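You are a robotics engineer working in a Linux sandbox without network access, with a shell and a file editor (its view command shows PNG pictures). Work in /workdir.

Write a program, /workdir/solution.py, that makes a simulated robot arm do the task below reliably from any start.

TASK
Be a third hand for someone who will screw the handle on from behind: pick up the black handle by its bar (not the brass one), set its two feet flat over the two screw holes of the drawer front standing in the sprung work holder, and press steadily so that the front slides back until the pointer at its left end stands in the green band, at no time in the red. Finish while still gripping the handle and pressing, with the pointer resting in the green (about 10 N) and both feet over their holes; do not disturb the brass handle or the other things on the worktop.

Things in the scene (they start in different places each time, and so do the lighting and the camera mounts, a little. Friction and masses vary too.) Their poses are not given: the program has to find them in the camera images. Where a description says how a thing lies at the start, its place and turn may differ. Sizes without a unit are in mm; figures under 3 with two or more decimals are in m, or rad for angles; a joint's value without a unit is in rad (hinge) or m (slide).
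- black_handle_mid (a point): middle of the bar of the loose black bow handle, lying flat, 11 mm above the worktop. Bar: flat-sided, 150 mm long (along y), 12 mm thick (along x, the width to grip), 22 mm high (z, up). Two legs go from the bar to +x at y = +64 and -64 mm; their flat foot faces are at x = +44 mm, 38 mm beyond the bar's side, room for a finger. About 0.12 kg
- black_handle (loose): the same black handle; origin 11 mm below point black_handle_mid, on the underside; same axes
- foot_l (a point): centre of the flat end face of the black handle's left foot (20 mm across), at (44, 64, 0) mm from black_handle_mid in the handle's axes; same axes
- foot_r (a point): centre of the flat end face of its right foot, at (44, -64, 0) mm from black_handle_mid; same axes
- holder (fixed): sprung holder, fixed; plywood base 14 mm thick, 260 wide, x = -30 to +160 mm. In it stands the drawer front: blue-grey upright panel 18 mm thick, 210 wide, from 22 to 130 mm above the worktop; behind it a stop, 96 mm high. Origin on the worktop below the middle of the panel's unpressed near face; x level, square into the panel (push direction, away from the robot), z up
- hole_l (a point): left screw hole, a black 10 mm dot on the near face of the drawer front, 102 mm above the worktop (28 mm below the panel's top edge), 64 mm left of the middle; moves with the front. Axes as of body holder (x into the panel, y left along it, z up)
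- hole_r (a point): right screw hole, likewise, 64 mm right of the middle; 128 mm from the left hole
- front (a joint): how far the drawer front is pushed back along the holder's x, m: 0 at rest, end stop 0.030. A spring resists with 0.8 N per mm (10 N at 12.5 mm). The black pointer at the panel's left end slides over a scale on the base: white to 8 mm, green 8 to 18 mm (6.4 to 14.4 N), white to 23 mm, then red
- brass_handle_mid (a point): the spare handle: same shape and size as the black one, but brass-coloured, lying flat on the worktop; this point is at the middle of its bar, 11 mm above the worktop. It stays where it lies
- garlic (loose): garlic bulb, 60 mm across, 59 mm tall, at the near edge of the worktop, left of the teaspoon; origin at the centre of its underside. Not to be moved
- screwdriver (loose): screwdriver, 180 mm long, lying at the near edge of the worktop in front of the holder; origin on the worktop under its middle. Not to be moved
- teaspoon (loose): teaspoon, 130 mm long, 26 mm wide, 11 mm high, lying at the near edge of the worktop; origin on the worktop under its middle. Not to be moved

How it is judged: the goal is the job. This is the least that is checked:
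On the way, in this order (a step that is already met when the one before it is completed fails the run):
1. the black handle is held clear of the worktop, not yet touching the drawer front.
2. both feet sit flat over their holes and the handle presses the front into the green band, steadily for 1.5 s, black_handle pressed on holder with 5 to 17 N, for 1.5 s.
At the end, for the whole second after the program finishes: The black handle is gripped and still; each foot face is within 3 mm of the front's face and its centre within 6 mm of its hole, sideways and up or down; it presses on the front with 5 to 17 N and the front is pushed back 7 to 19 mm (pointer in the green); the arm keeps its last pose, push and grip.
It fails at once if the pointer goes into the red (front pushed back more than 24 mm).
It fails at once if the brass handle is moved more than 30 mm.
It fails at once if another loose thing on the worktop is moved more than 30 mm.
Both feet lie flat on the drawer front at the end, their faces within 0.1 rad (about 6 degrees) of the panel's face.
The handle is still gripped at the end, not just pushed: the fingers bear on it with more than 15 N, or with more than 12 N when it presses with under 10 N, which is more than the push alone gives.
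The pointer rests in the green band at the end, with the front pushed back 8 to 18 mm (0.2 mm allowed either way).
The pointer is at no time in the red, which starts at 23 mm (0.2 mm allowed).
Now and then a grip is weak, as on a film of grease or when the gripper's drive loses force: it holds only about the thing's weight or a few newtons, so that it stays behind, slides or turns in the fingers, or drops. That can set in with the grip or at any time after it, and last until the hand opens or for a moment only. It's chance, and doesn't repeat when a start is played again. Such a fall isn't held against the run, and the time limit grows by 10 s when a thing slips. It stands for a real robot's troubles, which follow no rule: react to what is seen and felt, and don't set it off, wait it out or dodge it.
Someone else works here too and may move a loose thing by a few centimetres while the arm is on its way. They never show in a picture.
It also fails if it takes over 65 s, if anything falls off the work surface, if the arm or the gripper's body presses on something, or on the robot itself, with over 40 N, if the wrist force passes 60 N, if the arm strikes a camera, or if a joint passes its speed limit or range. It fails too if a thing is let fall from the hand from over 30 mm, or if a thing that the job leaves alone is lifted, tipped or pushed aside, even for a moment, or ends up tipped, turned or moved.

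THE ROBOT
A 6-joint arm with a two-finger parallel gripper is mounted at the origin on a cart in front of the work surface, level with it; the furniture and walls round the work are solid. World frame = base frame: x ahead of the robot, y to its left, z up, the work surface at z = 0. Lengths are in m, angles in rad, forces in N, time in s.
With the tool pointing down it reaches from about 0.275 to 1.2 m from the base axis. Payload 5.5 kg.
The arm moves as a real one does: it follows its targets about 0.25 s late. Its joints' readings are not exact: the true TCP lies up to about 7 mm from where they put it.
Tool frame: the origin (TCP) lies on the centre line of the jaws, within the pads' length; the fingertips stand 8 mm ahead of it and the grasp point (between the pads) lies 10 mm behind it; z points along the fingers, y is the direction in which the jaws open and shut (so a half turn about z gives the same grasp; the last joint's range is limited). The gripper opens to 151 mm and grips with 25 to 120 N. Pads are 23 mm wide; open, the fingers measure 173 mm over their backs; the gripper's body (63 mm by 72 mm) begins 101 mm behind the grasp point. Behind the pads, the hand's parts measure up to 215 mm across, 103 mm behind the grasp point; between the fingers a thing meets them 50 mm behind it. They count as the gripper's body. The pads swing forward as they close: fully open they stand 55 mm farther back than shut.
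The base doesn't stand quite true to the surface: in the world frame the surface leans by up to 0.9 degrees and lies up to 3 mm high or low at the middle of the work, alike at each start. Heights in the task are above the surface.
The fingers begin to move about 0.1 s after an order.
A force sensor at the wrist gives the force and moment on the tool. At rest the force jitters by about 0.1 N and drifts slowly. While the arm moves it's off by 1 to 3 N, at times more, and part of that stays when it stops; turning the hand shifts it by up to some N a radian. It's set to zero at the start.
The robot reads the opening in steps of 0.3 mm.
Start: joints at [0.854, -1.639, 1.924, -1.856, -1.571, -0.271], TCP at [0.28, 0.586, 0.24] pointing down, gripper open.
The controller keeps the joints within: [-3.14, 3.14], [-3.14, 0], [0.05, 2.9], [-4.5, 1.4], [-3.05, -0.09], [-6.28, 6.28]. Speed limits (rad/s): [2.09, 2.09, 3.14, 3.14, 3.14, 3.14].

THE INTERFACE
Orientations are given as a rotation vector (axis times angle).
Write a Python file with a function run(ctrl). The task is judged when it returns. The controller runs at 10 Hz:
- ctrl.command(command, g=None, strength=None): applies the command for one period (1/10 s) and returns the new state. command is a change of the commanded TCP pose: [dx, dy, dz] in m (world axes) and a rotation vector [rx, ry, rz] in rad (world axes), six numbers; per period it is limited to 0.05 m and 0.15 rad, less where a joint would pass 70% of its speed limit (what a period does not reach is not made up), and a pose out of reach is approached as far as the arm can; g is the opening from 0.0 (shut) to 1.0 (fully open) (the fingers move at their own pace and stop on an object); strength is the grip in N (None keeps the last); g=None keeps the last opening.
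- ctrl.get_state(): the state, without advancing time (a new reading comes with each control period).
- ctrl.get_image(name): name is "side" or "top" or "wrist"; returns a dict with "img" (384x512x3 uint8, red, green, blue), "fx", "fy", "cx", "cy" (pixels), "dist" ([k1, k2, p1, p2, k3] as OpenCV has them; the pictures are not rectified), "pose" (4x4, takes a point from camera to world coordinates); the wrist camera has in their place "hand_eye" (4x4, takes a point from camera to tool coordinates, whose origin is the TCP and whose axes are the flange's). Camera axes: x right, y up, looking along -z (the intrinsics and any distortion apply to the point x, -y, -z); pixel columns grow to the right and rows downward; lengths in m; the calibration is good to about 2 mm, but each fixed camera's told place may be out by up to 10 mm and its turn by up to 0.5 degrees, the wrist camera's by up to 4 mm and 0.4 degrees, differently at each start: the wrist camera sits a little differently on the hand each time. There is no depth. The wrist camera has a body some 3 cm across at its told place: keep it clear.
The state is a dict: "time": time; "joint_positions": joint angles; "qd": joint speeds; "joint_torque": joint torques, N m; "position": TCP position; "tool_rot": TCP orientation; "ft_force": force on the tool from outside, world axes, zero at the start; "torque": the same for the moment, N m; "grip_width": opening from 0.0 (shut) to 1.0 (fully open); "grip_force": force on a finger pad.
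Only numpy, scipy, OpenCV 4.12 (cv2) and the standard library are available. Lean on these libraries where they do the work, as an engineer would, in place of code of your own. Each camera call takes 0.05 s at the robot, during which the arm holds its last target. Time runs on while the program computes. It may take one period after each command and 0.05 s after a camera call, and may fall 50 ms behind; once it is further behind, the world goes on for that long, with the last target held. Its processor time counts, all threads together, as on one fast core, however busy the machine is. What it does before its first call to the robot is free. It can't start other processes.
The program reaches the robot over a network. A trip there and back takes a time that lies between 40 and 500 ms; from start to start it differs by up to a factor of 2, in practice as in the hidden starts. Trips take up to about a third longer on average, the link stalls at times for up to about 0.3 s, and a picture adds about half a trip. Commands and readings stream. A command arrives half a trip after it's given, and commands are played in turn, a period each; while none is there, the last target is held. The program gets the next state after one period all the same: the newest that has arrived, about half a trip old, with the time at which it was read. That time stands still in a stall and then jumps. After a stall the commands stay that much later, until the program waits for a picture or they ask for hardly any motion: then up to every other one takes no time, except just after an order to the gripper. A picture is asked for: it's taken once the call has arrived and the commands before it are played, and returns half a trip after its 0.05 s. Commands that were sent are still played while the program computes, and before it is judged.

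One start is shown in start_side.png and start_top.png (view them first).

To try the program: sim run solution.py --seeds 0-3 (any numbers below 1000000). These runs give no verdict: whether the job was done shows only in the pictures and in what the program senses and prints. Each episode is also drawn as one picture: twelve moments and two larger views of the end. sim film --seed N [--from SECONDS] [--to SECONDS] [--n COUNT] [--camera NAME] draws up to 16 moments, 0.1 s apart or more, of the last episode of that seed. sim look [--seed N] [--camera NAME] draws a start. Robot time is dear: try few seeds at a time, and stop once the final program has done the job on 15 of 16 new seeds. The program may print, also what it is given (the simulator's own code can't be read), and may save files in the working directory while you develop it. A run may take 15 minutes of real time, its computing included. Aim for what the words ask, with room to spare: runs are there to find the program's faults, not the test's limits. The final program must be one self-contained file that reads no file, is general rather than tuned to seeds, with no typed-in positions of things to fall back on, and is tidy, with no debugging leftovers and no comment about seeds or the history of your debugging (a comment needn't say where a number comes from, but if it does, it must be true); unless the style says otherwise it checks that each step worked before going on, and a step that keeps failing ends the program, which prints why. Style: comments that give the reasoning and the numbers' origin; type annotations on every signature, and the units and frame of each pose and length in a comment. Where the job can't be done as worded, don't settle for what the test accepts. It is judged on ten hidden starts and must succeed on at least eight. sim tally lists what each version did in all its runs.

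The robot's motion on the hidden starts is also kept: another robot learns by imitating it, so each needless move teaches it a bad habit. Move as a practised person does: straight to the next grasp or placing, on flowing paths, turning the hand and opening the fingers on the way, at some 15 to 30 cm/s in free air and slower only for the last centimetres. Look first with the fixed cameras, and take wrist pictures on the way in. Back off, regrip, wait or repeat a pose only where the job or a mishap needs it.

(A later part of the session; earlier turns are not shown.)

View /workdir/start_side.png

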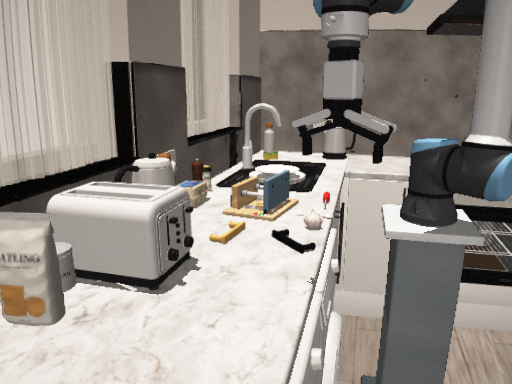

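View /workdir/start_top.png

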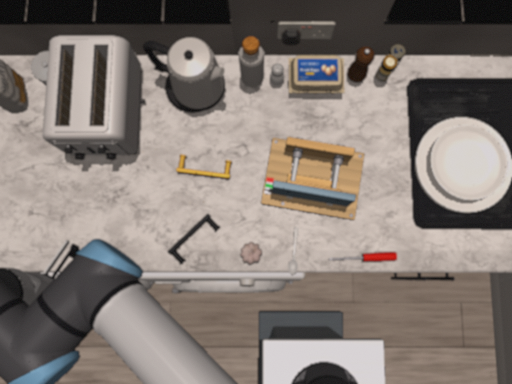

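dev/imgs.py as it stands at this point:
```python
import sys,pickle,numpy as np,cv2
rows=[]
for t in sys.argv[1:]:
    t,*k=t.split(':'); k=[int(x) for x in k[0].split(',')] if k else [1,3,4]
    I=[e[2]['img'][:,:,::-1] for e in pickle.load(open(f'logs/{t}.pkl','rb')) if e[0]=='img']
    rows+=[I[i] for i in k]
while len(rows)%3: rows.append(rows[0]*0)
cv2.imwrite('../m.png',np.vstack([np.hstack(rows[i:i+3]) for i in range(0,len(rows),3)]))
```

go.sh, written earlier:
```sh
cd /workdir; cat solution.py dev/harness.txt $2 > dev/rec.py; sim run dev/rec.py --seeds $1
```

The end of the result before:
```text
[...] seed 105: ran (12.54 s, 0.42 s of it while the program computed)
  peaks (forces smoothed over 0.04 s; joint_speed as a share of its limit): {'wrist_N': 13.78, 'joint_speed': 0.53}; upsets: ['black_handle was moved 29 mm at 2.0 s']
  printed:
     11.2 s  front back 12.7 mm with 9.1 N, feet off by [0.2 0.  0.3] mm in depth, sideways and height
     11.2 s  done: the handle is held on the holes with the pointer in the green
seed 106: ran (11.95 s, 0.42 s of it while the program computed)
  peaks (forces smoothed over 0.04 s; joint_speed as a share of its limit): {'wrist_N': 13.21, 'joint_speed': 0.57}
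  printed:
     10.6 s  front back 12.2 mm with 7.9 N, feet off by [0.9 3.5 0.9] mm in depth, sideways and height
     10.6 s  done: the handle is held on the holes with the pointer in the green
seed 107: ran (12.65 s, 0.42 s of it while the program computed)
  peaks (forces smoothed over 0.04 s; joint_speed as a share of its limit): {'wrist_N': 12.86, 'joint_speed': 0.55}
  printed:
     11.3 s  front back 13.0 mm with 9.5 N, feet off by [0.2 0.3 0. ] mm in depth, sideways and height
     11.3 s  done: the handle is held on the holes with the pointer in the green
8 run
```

```bash
cd /workdir; bash dev/go.sh 106 | tee /tmp/o; cd dev; t=$(grep -o 'log [0-9]*' /tmp/o | cut -c5-); python3 - <<E
import pickle,numpy as np
from scipy.spatial.transform import Rotation as R
np.set_printoptions(precision=1,suppress=True,linewidth=200)
L=pickle.load(open('logs/$t.pkl','rb')); tg=L[0][3]['position'].copy(); q=R.from_rotvec(L[0][3]['tool_rot'])
for e in L:
    if e[0]=='cmd': tg=tg+e[1][:3]; q=R.from_rotvec(e[1][3:])*q; s=e[3]
    elif e[0]=='img': s=e[4]
    else: continue
    if s['time']>5.8: print('%.2f'%s['time'],e[0],e[1]*1000 if e[0]=='cmd' else '',(tg-s['position'])*1000,(q*R.from_rotvec(s['tool_rot']).inv()).as_rotvec()*1000,s['ft_force'])
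E
python3 imgs.py $t
```

View /workdir/m.png

```text
seed 106: ran (19.4 s, 0.44 s of it while the program computed)
  peaks (forces smoothed over 0.04 s; joint_speed as a share of its limit): {'wrist_N': 13.21, 'joint_speed': 0.6}
  printed:
    log 569494
        0.5 spot_handle [482.5, 395.2, 11.0, 0.0, 0.0, -135.0] 0 0.78
        0.6 spot_front [551.0, 16.2, 101.9, -0.0, -0.0, -1.4] 0 0.78
        2.9 find_lying_handle [484.9, 403.3, 17.0, -0.1, 0.8, -133.6]
        4.4 find_held_handle [0.1, 0.1, 4.8, -179.9, 0.2, -89.8]
      4.8 s  the grip has lost its force: laying it down
      5.0 s  the handle has slipped out of the fingers
        5.6 find_lying_handle [484.1, 402.8, 17.8, -0.0, 0.6, -133.6]
        7.0 find_held_handle [-0.1, 0.1, 5.6, 180.0, 0.0, -90.0]
        9.9 find_held_handle [-0.0, 0.2, 5.9, -180.0, 0.0, -89.9]
        9.9 find_front [554.5, 15.0, 111.9, 1.7, -0.6, -0.3] 0.85 1
        13.3 find_held_handle [-0.0, 0.3, 6.0, 179.7, 0.3, -89.1]
     13.3 s  front back 12.2 mm with 8.3 N, feet off by [1.  4.2 1.1] mm in depth, sideways and height
     13.3 s  the feet are not well on the holes: backing off
        14.7 find_held_handle [-0.1, 0.1, 6.4, -179.6, 0.3, -89.8]
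        14.7 find_front [556.0, 17.9, 109.5, -0.2, -0.2, -1.6] 1.0 1
        18.0 find_held_handle [-0.1, 0.3, 6.3, -179.7, 0.3, -89.8]
     18.0 s  front back 12.6 mm with 9.3 N, feet off by [0.3 0.8 0.3] mm in depth, sideways and height
     18.0 s  done: the handle is held on the holes with the pointer in the green
seed 106 drawn, picture: /workdir/pics/film_36_106.png
1 run
5.82 cmd [-0.3  0.  -9.2 -1.4  0.2 -2.1] [ -0.8   0.1 -12.3] [-3.2  0.5 -4.7] [-0.5 -0.2  0.5]
5.92 cmd [  0.1   0.1 -14.1  -0.    0.   -0. ] [ -0.7   0.1 -25.5] [-2.8  0.5 -4. ] [-0.2 -0.6  0.8]
6.02 cmd [  0.1   0.1 -10.4   0.    0.    0. ] [ -0.5   0.1 -32.5] [-2.   0.7 -2.6] [-0.7 -0.4  0.9]
6.12 cmd [ 0.   0.  -4.8 -0.   0.   0. ] [ -0.4   0.1 -30.1] [-1.2  0.6 -1.5] [-0.  -0.5  0.3]
6.22 cmd [ 0.   0.  -2.9  0.  -0.  -0. ] [ -0.2   0.1 -23.5] [-0.6  0.2 -0.7] [ 0.3 -0.5  0.2]
6.32 cmd [0. 0. 0. 0. 0. 0.] [ -0.1   0.1 -14.7] [-0.2 -0.1 -0.3] [-0.1 -0.1  0.5]
6.42 cmd [0. 0. 0. 0. 0. 0.] [ 0.   0.1 -8.2] [-0.  -0.3 -0.1] [-0.1  0.1 -0.1]
6.52 cmd [-0. -0.  1.  0.  0.  0.] [ 0.1  0.1 -3.1] [ 0.1 -0.4 -0. ] [-0.8 -0.6 -0.2]
6.62 cmd [0. 0. 0. 0. 0. 0.] [ 0.1  0.  -1. ] [ 0.1 -0.3 -0. ] [-0.5 -0.1  0.2]
6.72 cmd [0. 0. 0. 0. 0. 0.] [ 0.1  0.  -0.2] [ 0.1 -0.2  0. ] [-0.6 -0.4  0.2]
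6.82 cmd [0. 0. 0. 0. 0. 0.] [-0.2 -0.2 -0.4] [-0.4  0.4 -0.1] [-5.5 -2.9 13.6]
7.04 img  [-0.3 -0.2 -0.5] [-0.3  0.6 -0.1] [-4.5 -1.5 11. ]
7.14 cmd [-0.  -0.1  4.8 -0.   0.   0.3] [-0.3 -0.2  4.3] [-0.3  0.5  0.2] [-4.4 -1.4 11. ]
7.24 cmd [-0.2 -0.5 10.5 -0.   0.   2.7] [-0.5 -0.8 14.8] [-0.3  0.5  2.9] [-3.2 -0.9  7.4]
7.34 cmd [-0.5 -2.  16.4 -0.   0.  11.2] [-0.6 -2.5 30.3] [ 0.1 -0.2 14. ] [-0.7  0.1 -1.4]
7.44 cmd [-1.4 -5.6 21.8 -0.1  0.1 32.7] [-1.8 -7.8 47.9] [ 0.1 -0.5 45.8] [ 0.8  0.7 -1.9]
7.54 cmd [ -2.8 -11.9  22.8  -0.3   0.2  71. ] [ -4.5 -19.   62.1] [ -0.1  -0.5 112.5] [ 0.6  0.6 -1.7]
7.64 cmd [ -4.3 -18.6  17.4  -0.4   0.3 111.7] [ -8.5 -35.4  65.9] [ -0.4  -0.3 210.7] [-0.2  0.6 -1.4]
7.74 cmd [ -5.2 -22.6   9.6  -0.6   0.3 135.8] [-12.7 -52.6  57.8] [ -1.    0.1 313.9] [ 1.2  2.  -1.7]
7.84 cmd [ -5.2 -22.7   3.3  -0.6   0.2 136.8] [-16.  -65.2  42. ] [ -1.6   0.6 390. ] [-1.2  1.5 -0.5]
7.94 cmd [ -5.  -22.6  -0.3  -0.6   0.1 136.8] [-17.8 -72.6  25.1] [ -2.    0.8 436.7] [-1.8  2.4  0.1]
8.04 cmd [ -4.  -22.7  -0.8  -0.6   0.  136.8] [-17.7 -76.4  12.3] [ -2.2   0.8 461.8] [0.3 1.3 1.5]
8.14 cmd [ -3.1 -22.7  -0.8  -0.6  -0.1 136.8] [-16.1 -78.1   4.5] [ -2.2   0.6 474.4] [ 0.4  2.  -0.4]
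8.24 cmd [ -2.4 -22.7  -0.8  -0.6  -0.2 136.8] [-13.8 -78.9   0.4] [ -2.1   0.3 480.6] [-2.1  2.6 -0.1]
8.34 cmd [ -1.8 -22.7  -0.8  -0.6  -0.2 136.8] [-11.4 -79.3  -1.6] [ -2.   -0.2 483.5] [ 0.8 -0.  -1.7]
8.44 cmd [ -1.4 -22.7  -0.8  -0.5  -0.3 136.8] [ -9.2 -79.6  -2.5] [ -1.9  -0.6 484.9] [ 0.4  1.  -0.3]
8.54 cmd [ -0.9 -22.7  -0.8  -0.5  -0.4 136.8] [ -7.3 -79.7  -2.9] [ -1.8  -0.8 485.5] [-1.9 -0.6 -2.7]
8.64 cmd [ -0.6 -22.8  -0.8  -0.4  -0.5 136.8] [ -5.7 -79.9  -3. ] [ -1.7  -1.2 485.8] [ 0.8 -0.6 -2.8]
8.74 cmd [ -0.3 -22.8  -0.8  -0.4  -0.5 136.8] [ -4.3 -80.   -3. ] [ -1.6  -1.4 486. ] [ 0.6 -0.6 -0.7]
8.84 cmd [ -0.  -22.8  -0.8  -0.3  -0.6 136.8] [ -3.1 -80.1  -3. ] [ -1.4  -1.6 486. ] [-0.  -0.9 -0.8]
8.94 cmd [  0.2 -22.8  -0.8  -0.2  -0.6 136.8] [ -2.1 -80.2  -3. ] [ -1.2  -1.7 486.1] [-0.4  0.3 -2.5]
9.04 cmd [  0.4 -20.3  -0.7  -0.1  -0.6 122. ] [ -1.2 -77.9  -2.8] [ -1.   -1.9 471.2] [-1.5 -0.7 -0.3]
9.14 cmd [  0.4 -15.1  -0.5  -0.   -0.4  90.4] [ -0.6 -70.3  -2.5] [ -0.7  -1.8 425.1] [ 1.4 -1.6  0.7]
9.24 cmd [ 0.3 -9.8 -0.3 -0.  -0.3 58.6] [ -0.3 -58.1  -2. ] [ -0.5  -1.6 351.5] [ 0.5 -0.3 -0.4]
9.34 cmd [ 0.2 -5.  -0.2  0.  -0.1 29.9] [ -0.2 -43.3  -1.5] [ -0.3  -1.2 262.2] [-0.6 -0.1 -2.1]
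9.44 cmd [0. 0. 0. 0. 0. 0.] [ -0.2 -27.1  -0.9] [ -0.2  -0.9 164.5] [ 0.2 -0.8 -1.3]
9.54 cmd [0. 0. 0. 0. 0. 0.] [ -0.1 -15.2  -0.5] [-0.1 -0.5 92.5] [-0.2 -1.3 -0.1]
9.64 cmd [0. 0. 0. 0. 0. 0.] [-0.1 -7.7 -0.2] [-0.1 -0.4 47.7] [ 0.8 -1.2 -1.3]
9.87 img  [ 0.  -1.5  0. ] [-0.1 -0.2  9.4] [ 0.4 -0.6 -1.2]
9.97 cmd [ 3.6 -0.4 -0.3  3.  -1.2  2.1] [ 3.7 -1.1 -0.2] [ 3.  -1.4  6.5] [ 0.4 -0.5 -0.7]
10.07 cmd [ 8.9 -0.9 -0.6  7.3 -2.8  5. ] [12.5 -1.6 -0.8] [10.1 -4.2  9.1] [ 0.4 -0.5 -0.7]
10.17 cmd [11.4 -1.1 -0.7  8.6 -3.3  5.9] [22.9 -2.4 -1.4] [17.9 -7.3 13.2] [ 0.1 -0.  -0.9]
10.27 cmd [11.4 -0.9 -0.6  7.3 -2.8  5. ] [30.8 -2.9 -1.8] [22.4 -8.8 15.6] [-0.6 -0.  -0.3]
10.37 cmd [11.4 -0.4 -0.2  2.9 -1.1  1.9] [35.6 -2.7 -1.6] [20.1 -7.8 13.8] [-0.2 -1.1 -1. ]
10.47 cmd [ 9.9 -0.1  0.1  0.   0.   0. ] [36.7 -1.9 -1.1] [13.7 -5.3  9.4] [-1.  -0.5  0.1]
10.57 cmd [ 4.8 -0.   0.1  0.   0.   0. ] [31.4 -1.2 -0.6] [ 7.9 -3.2  5.4] [-0.1 -0.5 -1.5]
10.67 cmd [ 3.3 -0.   0.  -0.  -0.  -0. ] [24.4 -0.6 -0.4] [ 4.1 -1.7  2.9] [ 0.9 -0.6 -0.3]
10.77 cmd [ 3.3 -0.   0.   0.   0.   0. ] [18.9 -0.3 -0.2] [ 2.  -0.9  1.5] [ 0.7 -1.4 -0.7]
10.87 cmd [ 3.3 -0.   0.  -0.  -0.  -0. ] [15.5 -0.2 -0. ] [ 0.9 -0.6  0.7] [ 1.1 -2.3 -0.5]
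10.97 cmd [ 3.3 -0.   0.   0.   0.   0. ] [13.7 -0.1  0.1] [ 0.4 -0.3  0.3] [ 0.1 -1.1 -0.9]
11.07 cmd [ 2.7 -0.   0.   0.   0.   0. ] [12.2 -0.1  0.1] [ 0.1 -0.3  0.2] [-2.4 -0.   0.3]
11.17 cmd [0. 0. 0. 0. 0. 0.] [ 8.7 -0.2  0.3] [-0.2 -0.8  0.1] [-3.2  1.4  0.4]
11.27 cmd [0. 0. 0. 0. 0. 0.] [ 5.6 -0.2  0.4] [-0.4 -1.3  0.1] [-4.6  1.8  0.8]
11.37 cmd [0. 0. 0. 0. 0. 0.] [ 3.4 -0.3  0.5] [-0.5 -1.6  0.1] [-6.4  1.8  1.5]
11.47 cmd [0. 0. 0. 0. 0. 0.] [ 2.2 -0.3  0.6] [-0.6 -1.8  0.1] [-7.4  2.3  1.5]
11.57 cmd [0. 0. 0. 0. 0. 0.] [ 1.6 -0.3  0.6] [-0.6 -1.9  0.1] [-7.8  2.3  1.7]
11.67 cmd [0. 0. 0. 0. 0. 0.] [ 1.3 -0.4  0.6] [-0.6 -2.   0.1] [-7.8  2.1  1.7]
11.77 cmd [0. 0. 0. 0. 0. 0.] [ 1.1 -0.4  0.6] [-0.6 -2.   0.1] [-7.9  1.9  1.6]
11.87 cmd [0. 0. 0. 0. 0. 0.] [ 1.  -0.4  0.6] [-0.6 -1.9  0.1] [-8.   2.1  1.7]
11.97 cmd [0. 0. 0. 0. 0. 0.] [ 1.  -0.4  0.6] [-0.6 -2.   0.1] [-8.   2.2  1.8]
12.07 cmd [0. 0. 0. 0. 0. 0.] [ 1.  -0.4  0.6] [-0.6 -2.   0.1] [-8.1  2.1  1.6]
12.16 cmd [0. 0. 0. 0. 0. 0.] [ 1.  -0.4  0.6] [-0.6 -2.   0.1] [-7.9  2.1  1.8]
12.16 cmd [0. 0. 0. 0. 0. 0.] [ 1.  -0.4  0.6] [-0.6 -2.   0.1] [-7.9  2.1  1.8]
12.37 cmd [0. 0. 0. 0. 0. 0.] [ 1.  -0.3  0.6] [-0.6 -2.   0.1] [-7.9  2.1  1.6]
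12.47 cmd [0. 0. 0. 0. 0. 0.] [ 1.  -0.4  0.6] [-0.6 -2.   0.1] [-8.   2.2  1.8]
12.57 cmd [0. 0. 0. 0. 0. 0.] [ 1.  -0.3  0.6] [-0.6 -2.   0.1] [-8.   2.   1.7]
12.67 cmd [0. 0. 0. 0. 0. 0.] [ 1.  -0.4  0.6] [-0.6 -2.   0.1] [-8.   2.   1.8]
12.77 cmd [0. 0. 0. 0. 0. 0.] [ 1.  -0.4  0.6] [-0.6 -2.   0.1] [-8.   2.2  1.7]
12.87 cmd [0. 0. 0. 0. 0. 0.] [ 1.  -0.4  0.6] [-0.6 -2.   0.1] [-8.   2.1  1.7]
12.97 cmd [0. 0. 0. 0. 0. 0.] [ 1.  -0.4  0.6] [-0.6 -2.   0.1] [-8.   2.1  1.7]
13.07 cmd [0. 0. 0. 0. 0. 0.] [ 1.  -0.4  0.6] [-0.6 -2.   0.1] [-7.9  2.2  1.7]
13.34 img  [ 1.  -0.4  0.6] [-0.6 -2.   0.1] [-7.9  2.1  1.8]
13.44 cmd [-3.1  0.  -0.   0.   0.   0. ] [-2.1 -0.3  0.6] [-0.6 -2.   0.1] [-7.9  2.2  1.6]
13.54 cmd [-7.9  0.  -0.1 -0.  -0.  -0. ] [-10.   -0.3   0.5] [-0.6 -2.   0.1] [-7.5  2.1  2. ]
13.64 cmd [-12.5   0.1  -0.1   0.    0.    0. ] [-21.7  -0.2   0.3] [-0.6 -1.8  0.2] [-6.9  1.5  1.1]
13.74 cmd [-13.6   0.1  -0.1  -0.   -0.   -0. ] [-32.3  -0.    0.1] [-0.4 -1.5  0.1] [-4.3  0.3  0.9]
13.84 cmd [-13.6   0.1  -0.1   0.    0.    0. ] [-39.8   0.3  -0.4] [-0.1 -0.5  0.1] [ 1.1 -0.4 -1.1]
13.94 cmd [-12.5   0.1  -0.1   0.    0.    0. ] [-42.9   0.3  -0.5] [-0.1 -0.3  0. ] [ 1.   0.4 -0.4]
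14.04 cmd [-7.9  0.  -0.1  0.   0.   0. ] [-39.4   0.4  -0.7] [-0.1 -0.2 -0. ] [ 0.9 -0.9  0. ]
14.14 cmd [-3.1  0.  -0.   0.   0.   0. ] [-30.2   0.4  -0.6] [-0.1 -0.2  0. ] [ 1.2 -0.9 -1.2]
14.24 cmd [0. 0. 0. 0. 0. 0.] [-19.    0.3  -0.5] [-0.1 -0.2 -0. ] [-0.3 -2.9 -1.3]
14.34 cmd [0. 0. 0. 0. 0. 0.] [-10.6   0.1  -0.4] [-0.  -0.1 -0. ] [-0.5  0.2 -0.2]
14.44 cmd [0. 0. 0. 0. 0. 0.] [-5.3  0.1 -0.2] [-0.1 -0.1  0. ] [-0.1  0.2 -0.5]
14.67 img  [-1. -0.  0.] [-0.  -0.1  0. ] [ 0.1 -0.5 -0.4]
14.82 cmd [ 3.5  0.5 -0.1 -4.1  1.3 -2.1] [ 3.2  0.4 -0. ] [-4.2  1.2 -2.1] [ 0.6 -0.8 -0.6]
14.92 cmd [ 8.7  1.1 -0.2 -9.9  3.2 -5.1] [12.1  1.5 -0.2] [-14.    4.3  -7.1] [ 0.1 -0.8 -0.5]
15.02 cmd [ 11.2   1.3  -0.3 -11.8   3.9  -6.1] [22.4  2.8 -0.4] [-24.7   7.8 -12.6] [-0.2 -0.9 -0.9]
15.12 cmd [11.3  1.  -0.2 -9.8  3.3 -5.1] [30.3  3.4 -0.6] [-30.5   9.8 -15.6] [-0.6 -0.3 -0.9]
15.22 cmd [11.3  0.1 -0.  -3.2  1.1 -1.6] [35.2  2.9 -0.6] [-26.6   8.5 -13.6] [-0.6 -0.8 -0.9]
15.32 cmd [ 9.4 -0.3  0.   0.   0.  -0. ] [36.   1.8 -0.5] [-17.9   5.5  -9.1] [ 0.3  0.1 -0.9]
15.42 cmd [ 4.5 -0.1  0.  -0.   0.   0. ] [30.5  0.9 -0.5] [-10.4   3.   -5.3] [-0.6 -0.5 -0.9]
15.52 cmd [ 3.3 -0.1  0.   0.   0.   0. ] [23.7  0.3 -0.3] [-5.5  1.4 -2.8] [-0.2 -1.  -1.3]
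15.62 cmd [ 3.3 -0.1  0.   0.   0.   0. ] [18.3  0.  -0.2] [-2.7  0.6 -1.4] [ 1.  -1.5 -0.9]
15.72 cmd [ 3.3 -0.1  0.   0.   0.   0. ] [15.1 -0.1 -0.1] [-1.4  0.1 -0.7] [-0.3 -0.3 -0.9]
15.82 cmd [ 3.3 -0.1  0.   0.   0.   0. ] [13.4 -0.2  0. ] [-0.7 -0.1 -0.3] [-0.  -0.5 -0.8]
15.92 cmd [ 2.7 -0.1  0.   0.   0.   0. ] [12.  -0.3  0.1] [-0.4 -0.2 -0.1] [-1.2 -0.3 -1.2]
16.02 cmd [0. 0. 0. 0. 0. 0.] [ 8.5 -0.2  0.2] [-0.2 -0.7 -0. ] [-3.5 -0.9  1.1]
16.12 cmd [0. 0. 0. 0. 0. 0.] [ 5.5 -0.2  0.2] [-0.1 -1.  -0. ] [-5.4 -1.1  2.1]
16.22 cmd [0. 0. 0. 0. 0. 0.] [ 3.2 -0.1  0.3] [-0.1 -1.3  0. ] [-7.  -0.8  3.4]
16.32 cmd [0. 0. 0. 0. 0. 0.] [ 2.  -0.1  0.4] [-0.1 -1.5  0. ] [-8.2 -1.1  3.6]
16.42 cmd [0. 0. 0. 0. 0. 0.] [ 1.4 -0.1  0.4] [-0.  -1.6  0. ] [-8.4 -1.2  4.2]
16.52 cmd [0. 0. 0. 0. 0. 0.] [ 1.1 -0.1  0.4] [-0.  -1.6  0. ] [-8.9 -1.1  4.4]
16.62 cmd [0. 0. 0. 0. 0. 0.] [ 1.  -0.1  0.4] [-0.  -1.7  0. ] [-9.1 -0.9  4.7]
16.72 cmd [0. 0. 0. 0. 0. 0.] [ 0.9 -0.1  0.4] [-0.  -1.7  0. ] [-9.  -1.2  4.5]
16.82 cmd [0. 0. 0. 0. 0. 0.] [ 0.9 -0.1  0.4] [-0.  -1.7  0. ] [-9.1 -1.2  4.4]
16.92 cmd [0. 0. 0. 0. 0. 0.] [ 0.8 -0.1  0.4] [-0.  -1.7  0. ] [-9.2 -1.   4.5]
17.02 cmd [0. 0. 0. 0. 0. 0.] [ 0.8 -0.1  0.4] [-0.  -1.7  0. ] [-9.2 -1.   4.6]
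17.12 cmd [0. 0. 0. 0. 0. 0.] [ 0.8 -0.   0.4] [ 0.  -1.7  0.1] [-9.1 -1.1  4.6]
17.22 cmd [0. 0. 0. 0. 0. 0.] [ 0.8 -0.   0.4] [ 0.  -1.7  0.1] [-9.1 -1.   4.5]
17.32 cmd [0. 0. 0. 0. 0. 0.] [ 0.8 -0.   0.4] [ 0.  -1.6  0.1] [-9.2 -1.   4.5]
17.42 cmd [0. 0. 0. 0. 0. 0.] [ 0.8 -0.1  0.4] [ 0.  -1.7  0. ] [-9.2 -1.   4.4]
17.52 cmd [0. 0. 0. 0. 0. 0.] [ 0.8 -0.1  0.4] [-0.  -1.7  0.1] [-9.1 -1.1  4.7]
17.62 cmd [0. 0. 0. 0. 0. 0.] [ 0.8 -0.   0.4] [ 0.  -1.7  0.1] [-9.2 -1.   4.5]
17.72 cmd [0. 0. 0. 0. 0. 0.] [ 0.8 -0.1  0.4] [ 0.  -1.7  0. ] [-9.1 -1.2  4.5]
17.82 cmd [0. 0. 0. 0. 0. 0.] [ 0.8 -0.1  0.4] [-0.  -1.7  0. ] [-9.2 -1.   4.6]
18.04 img  [ 0.8 -0.1  0.4] [-0.  -1.7  0. ] [-9.2 -1.   4.5]
```

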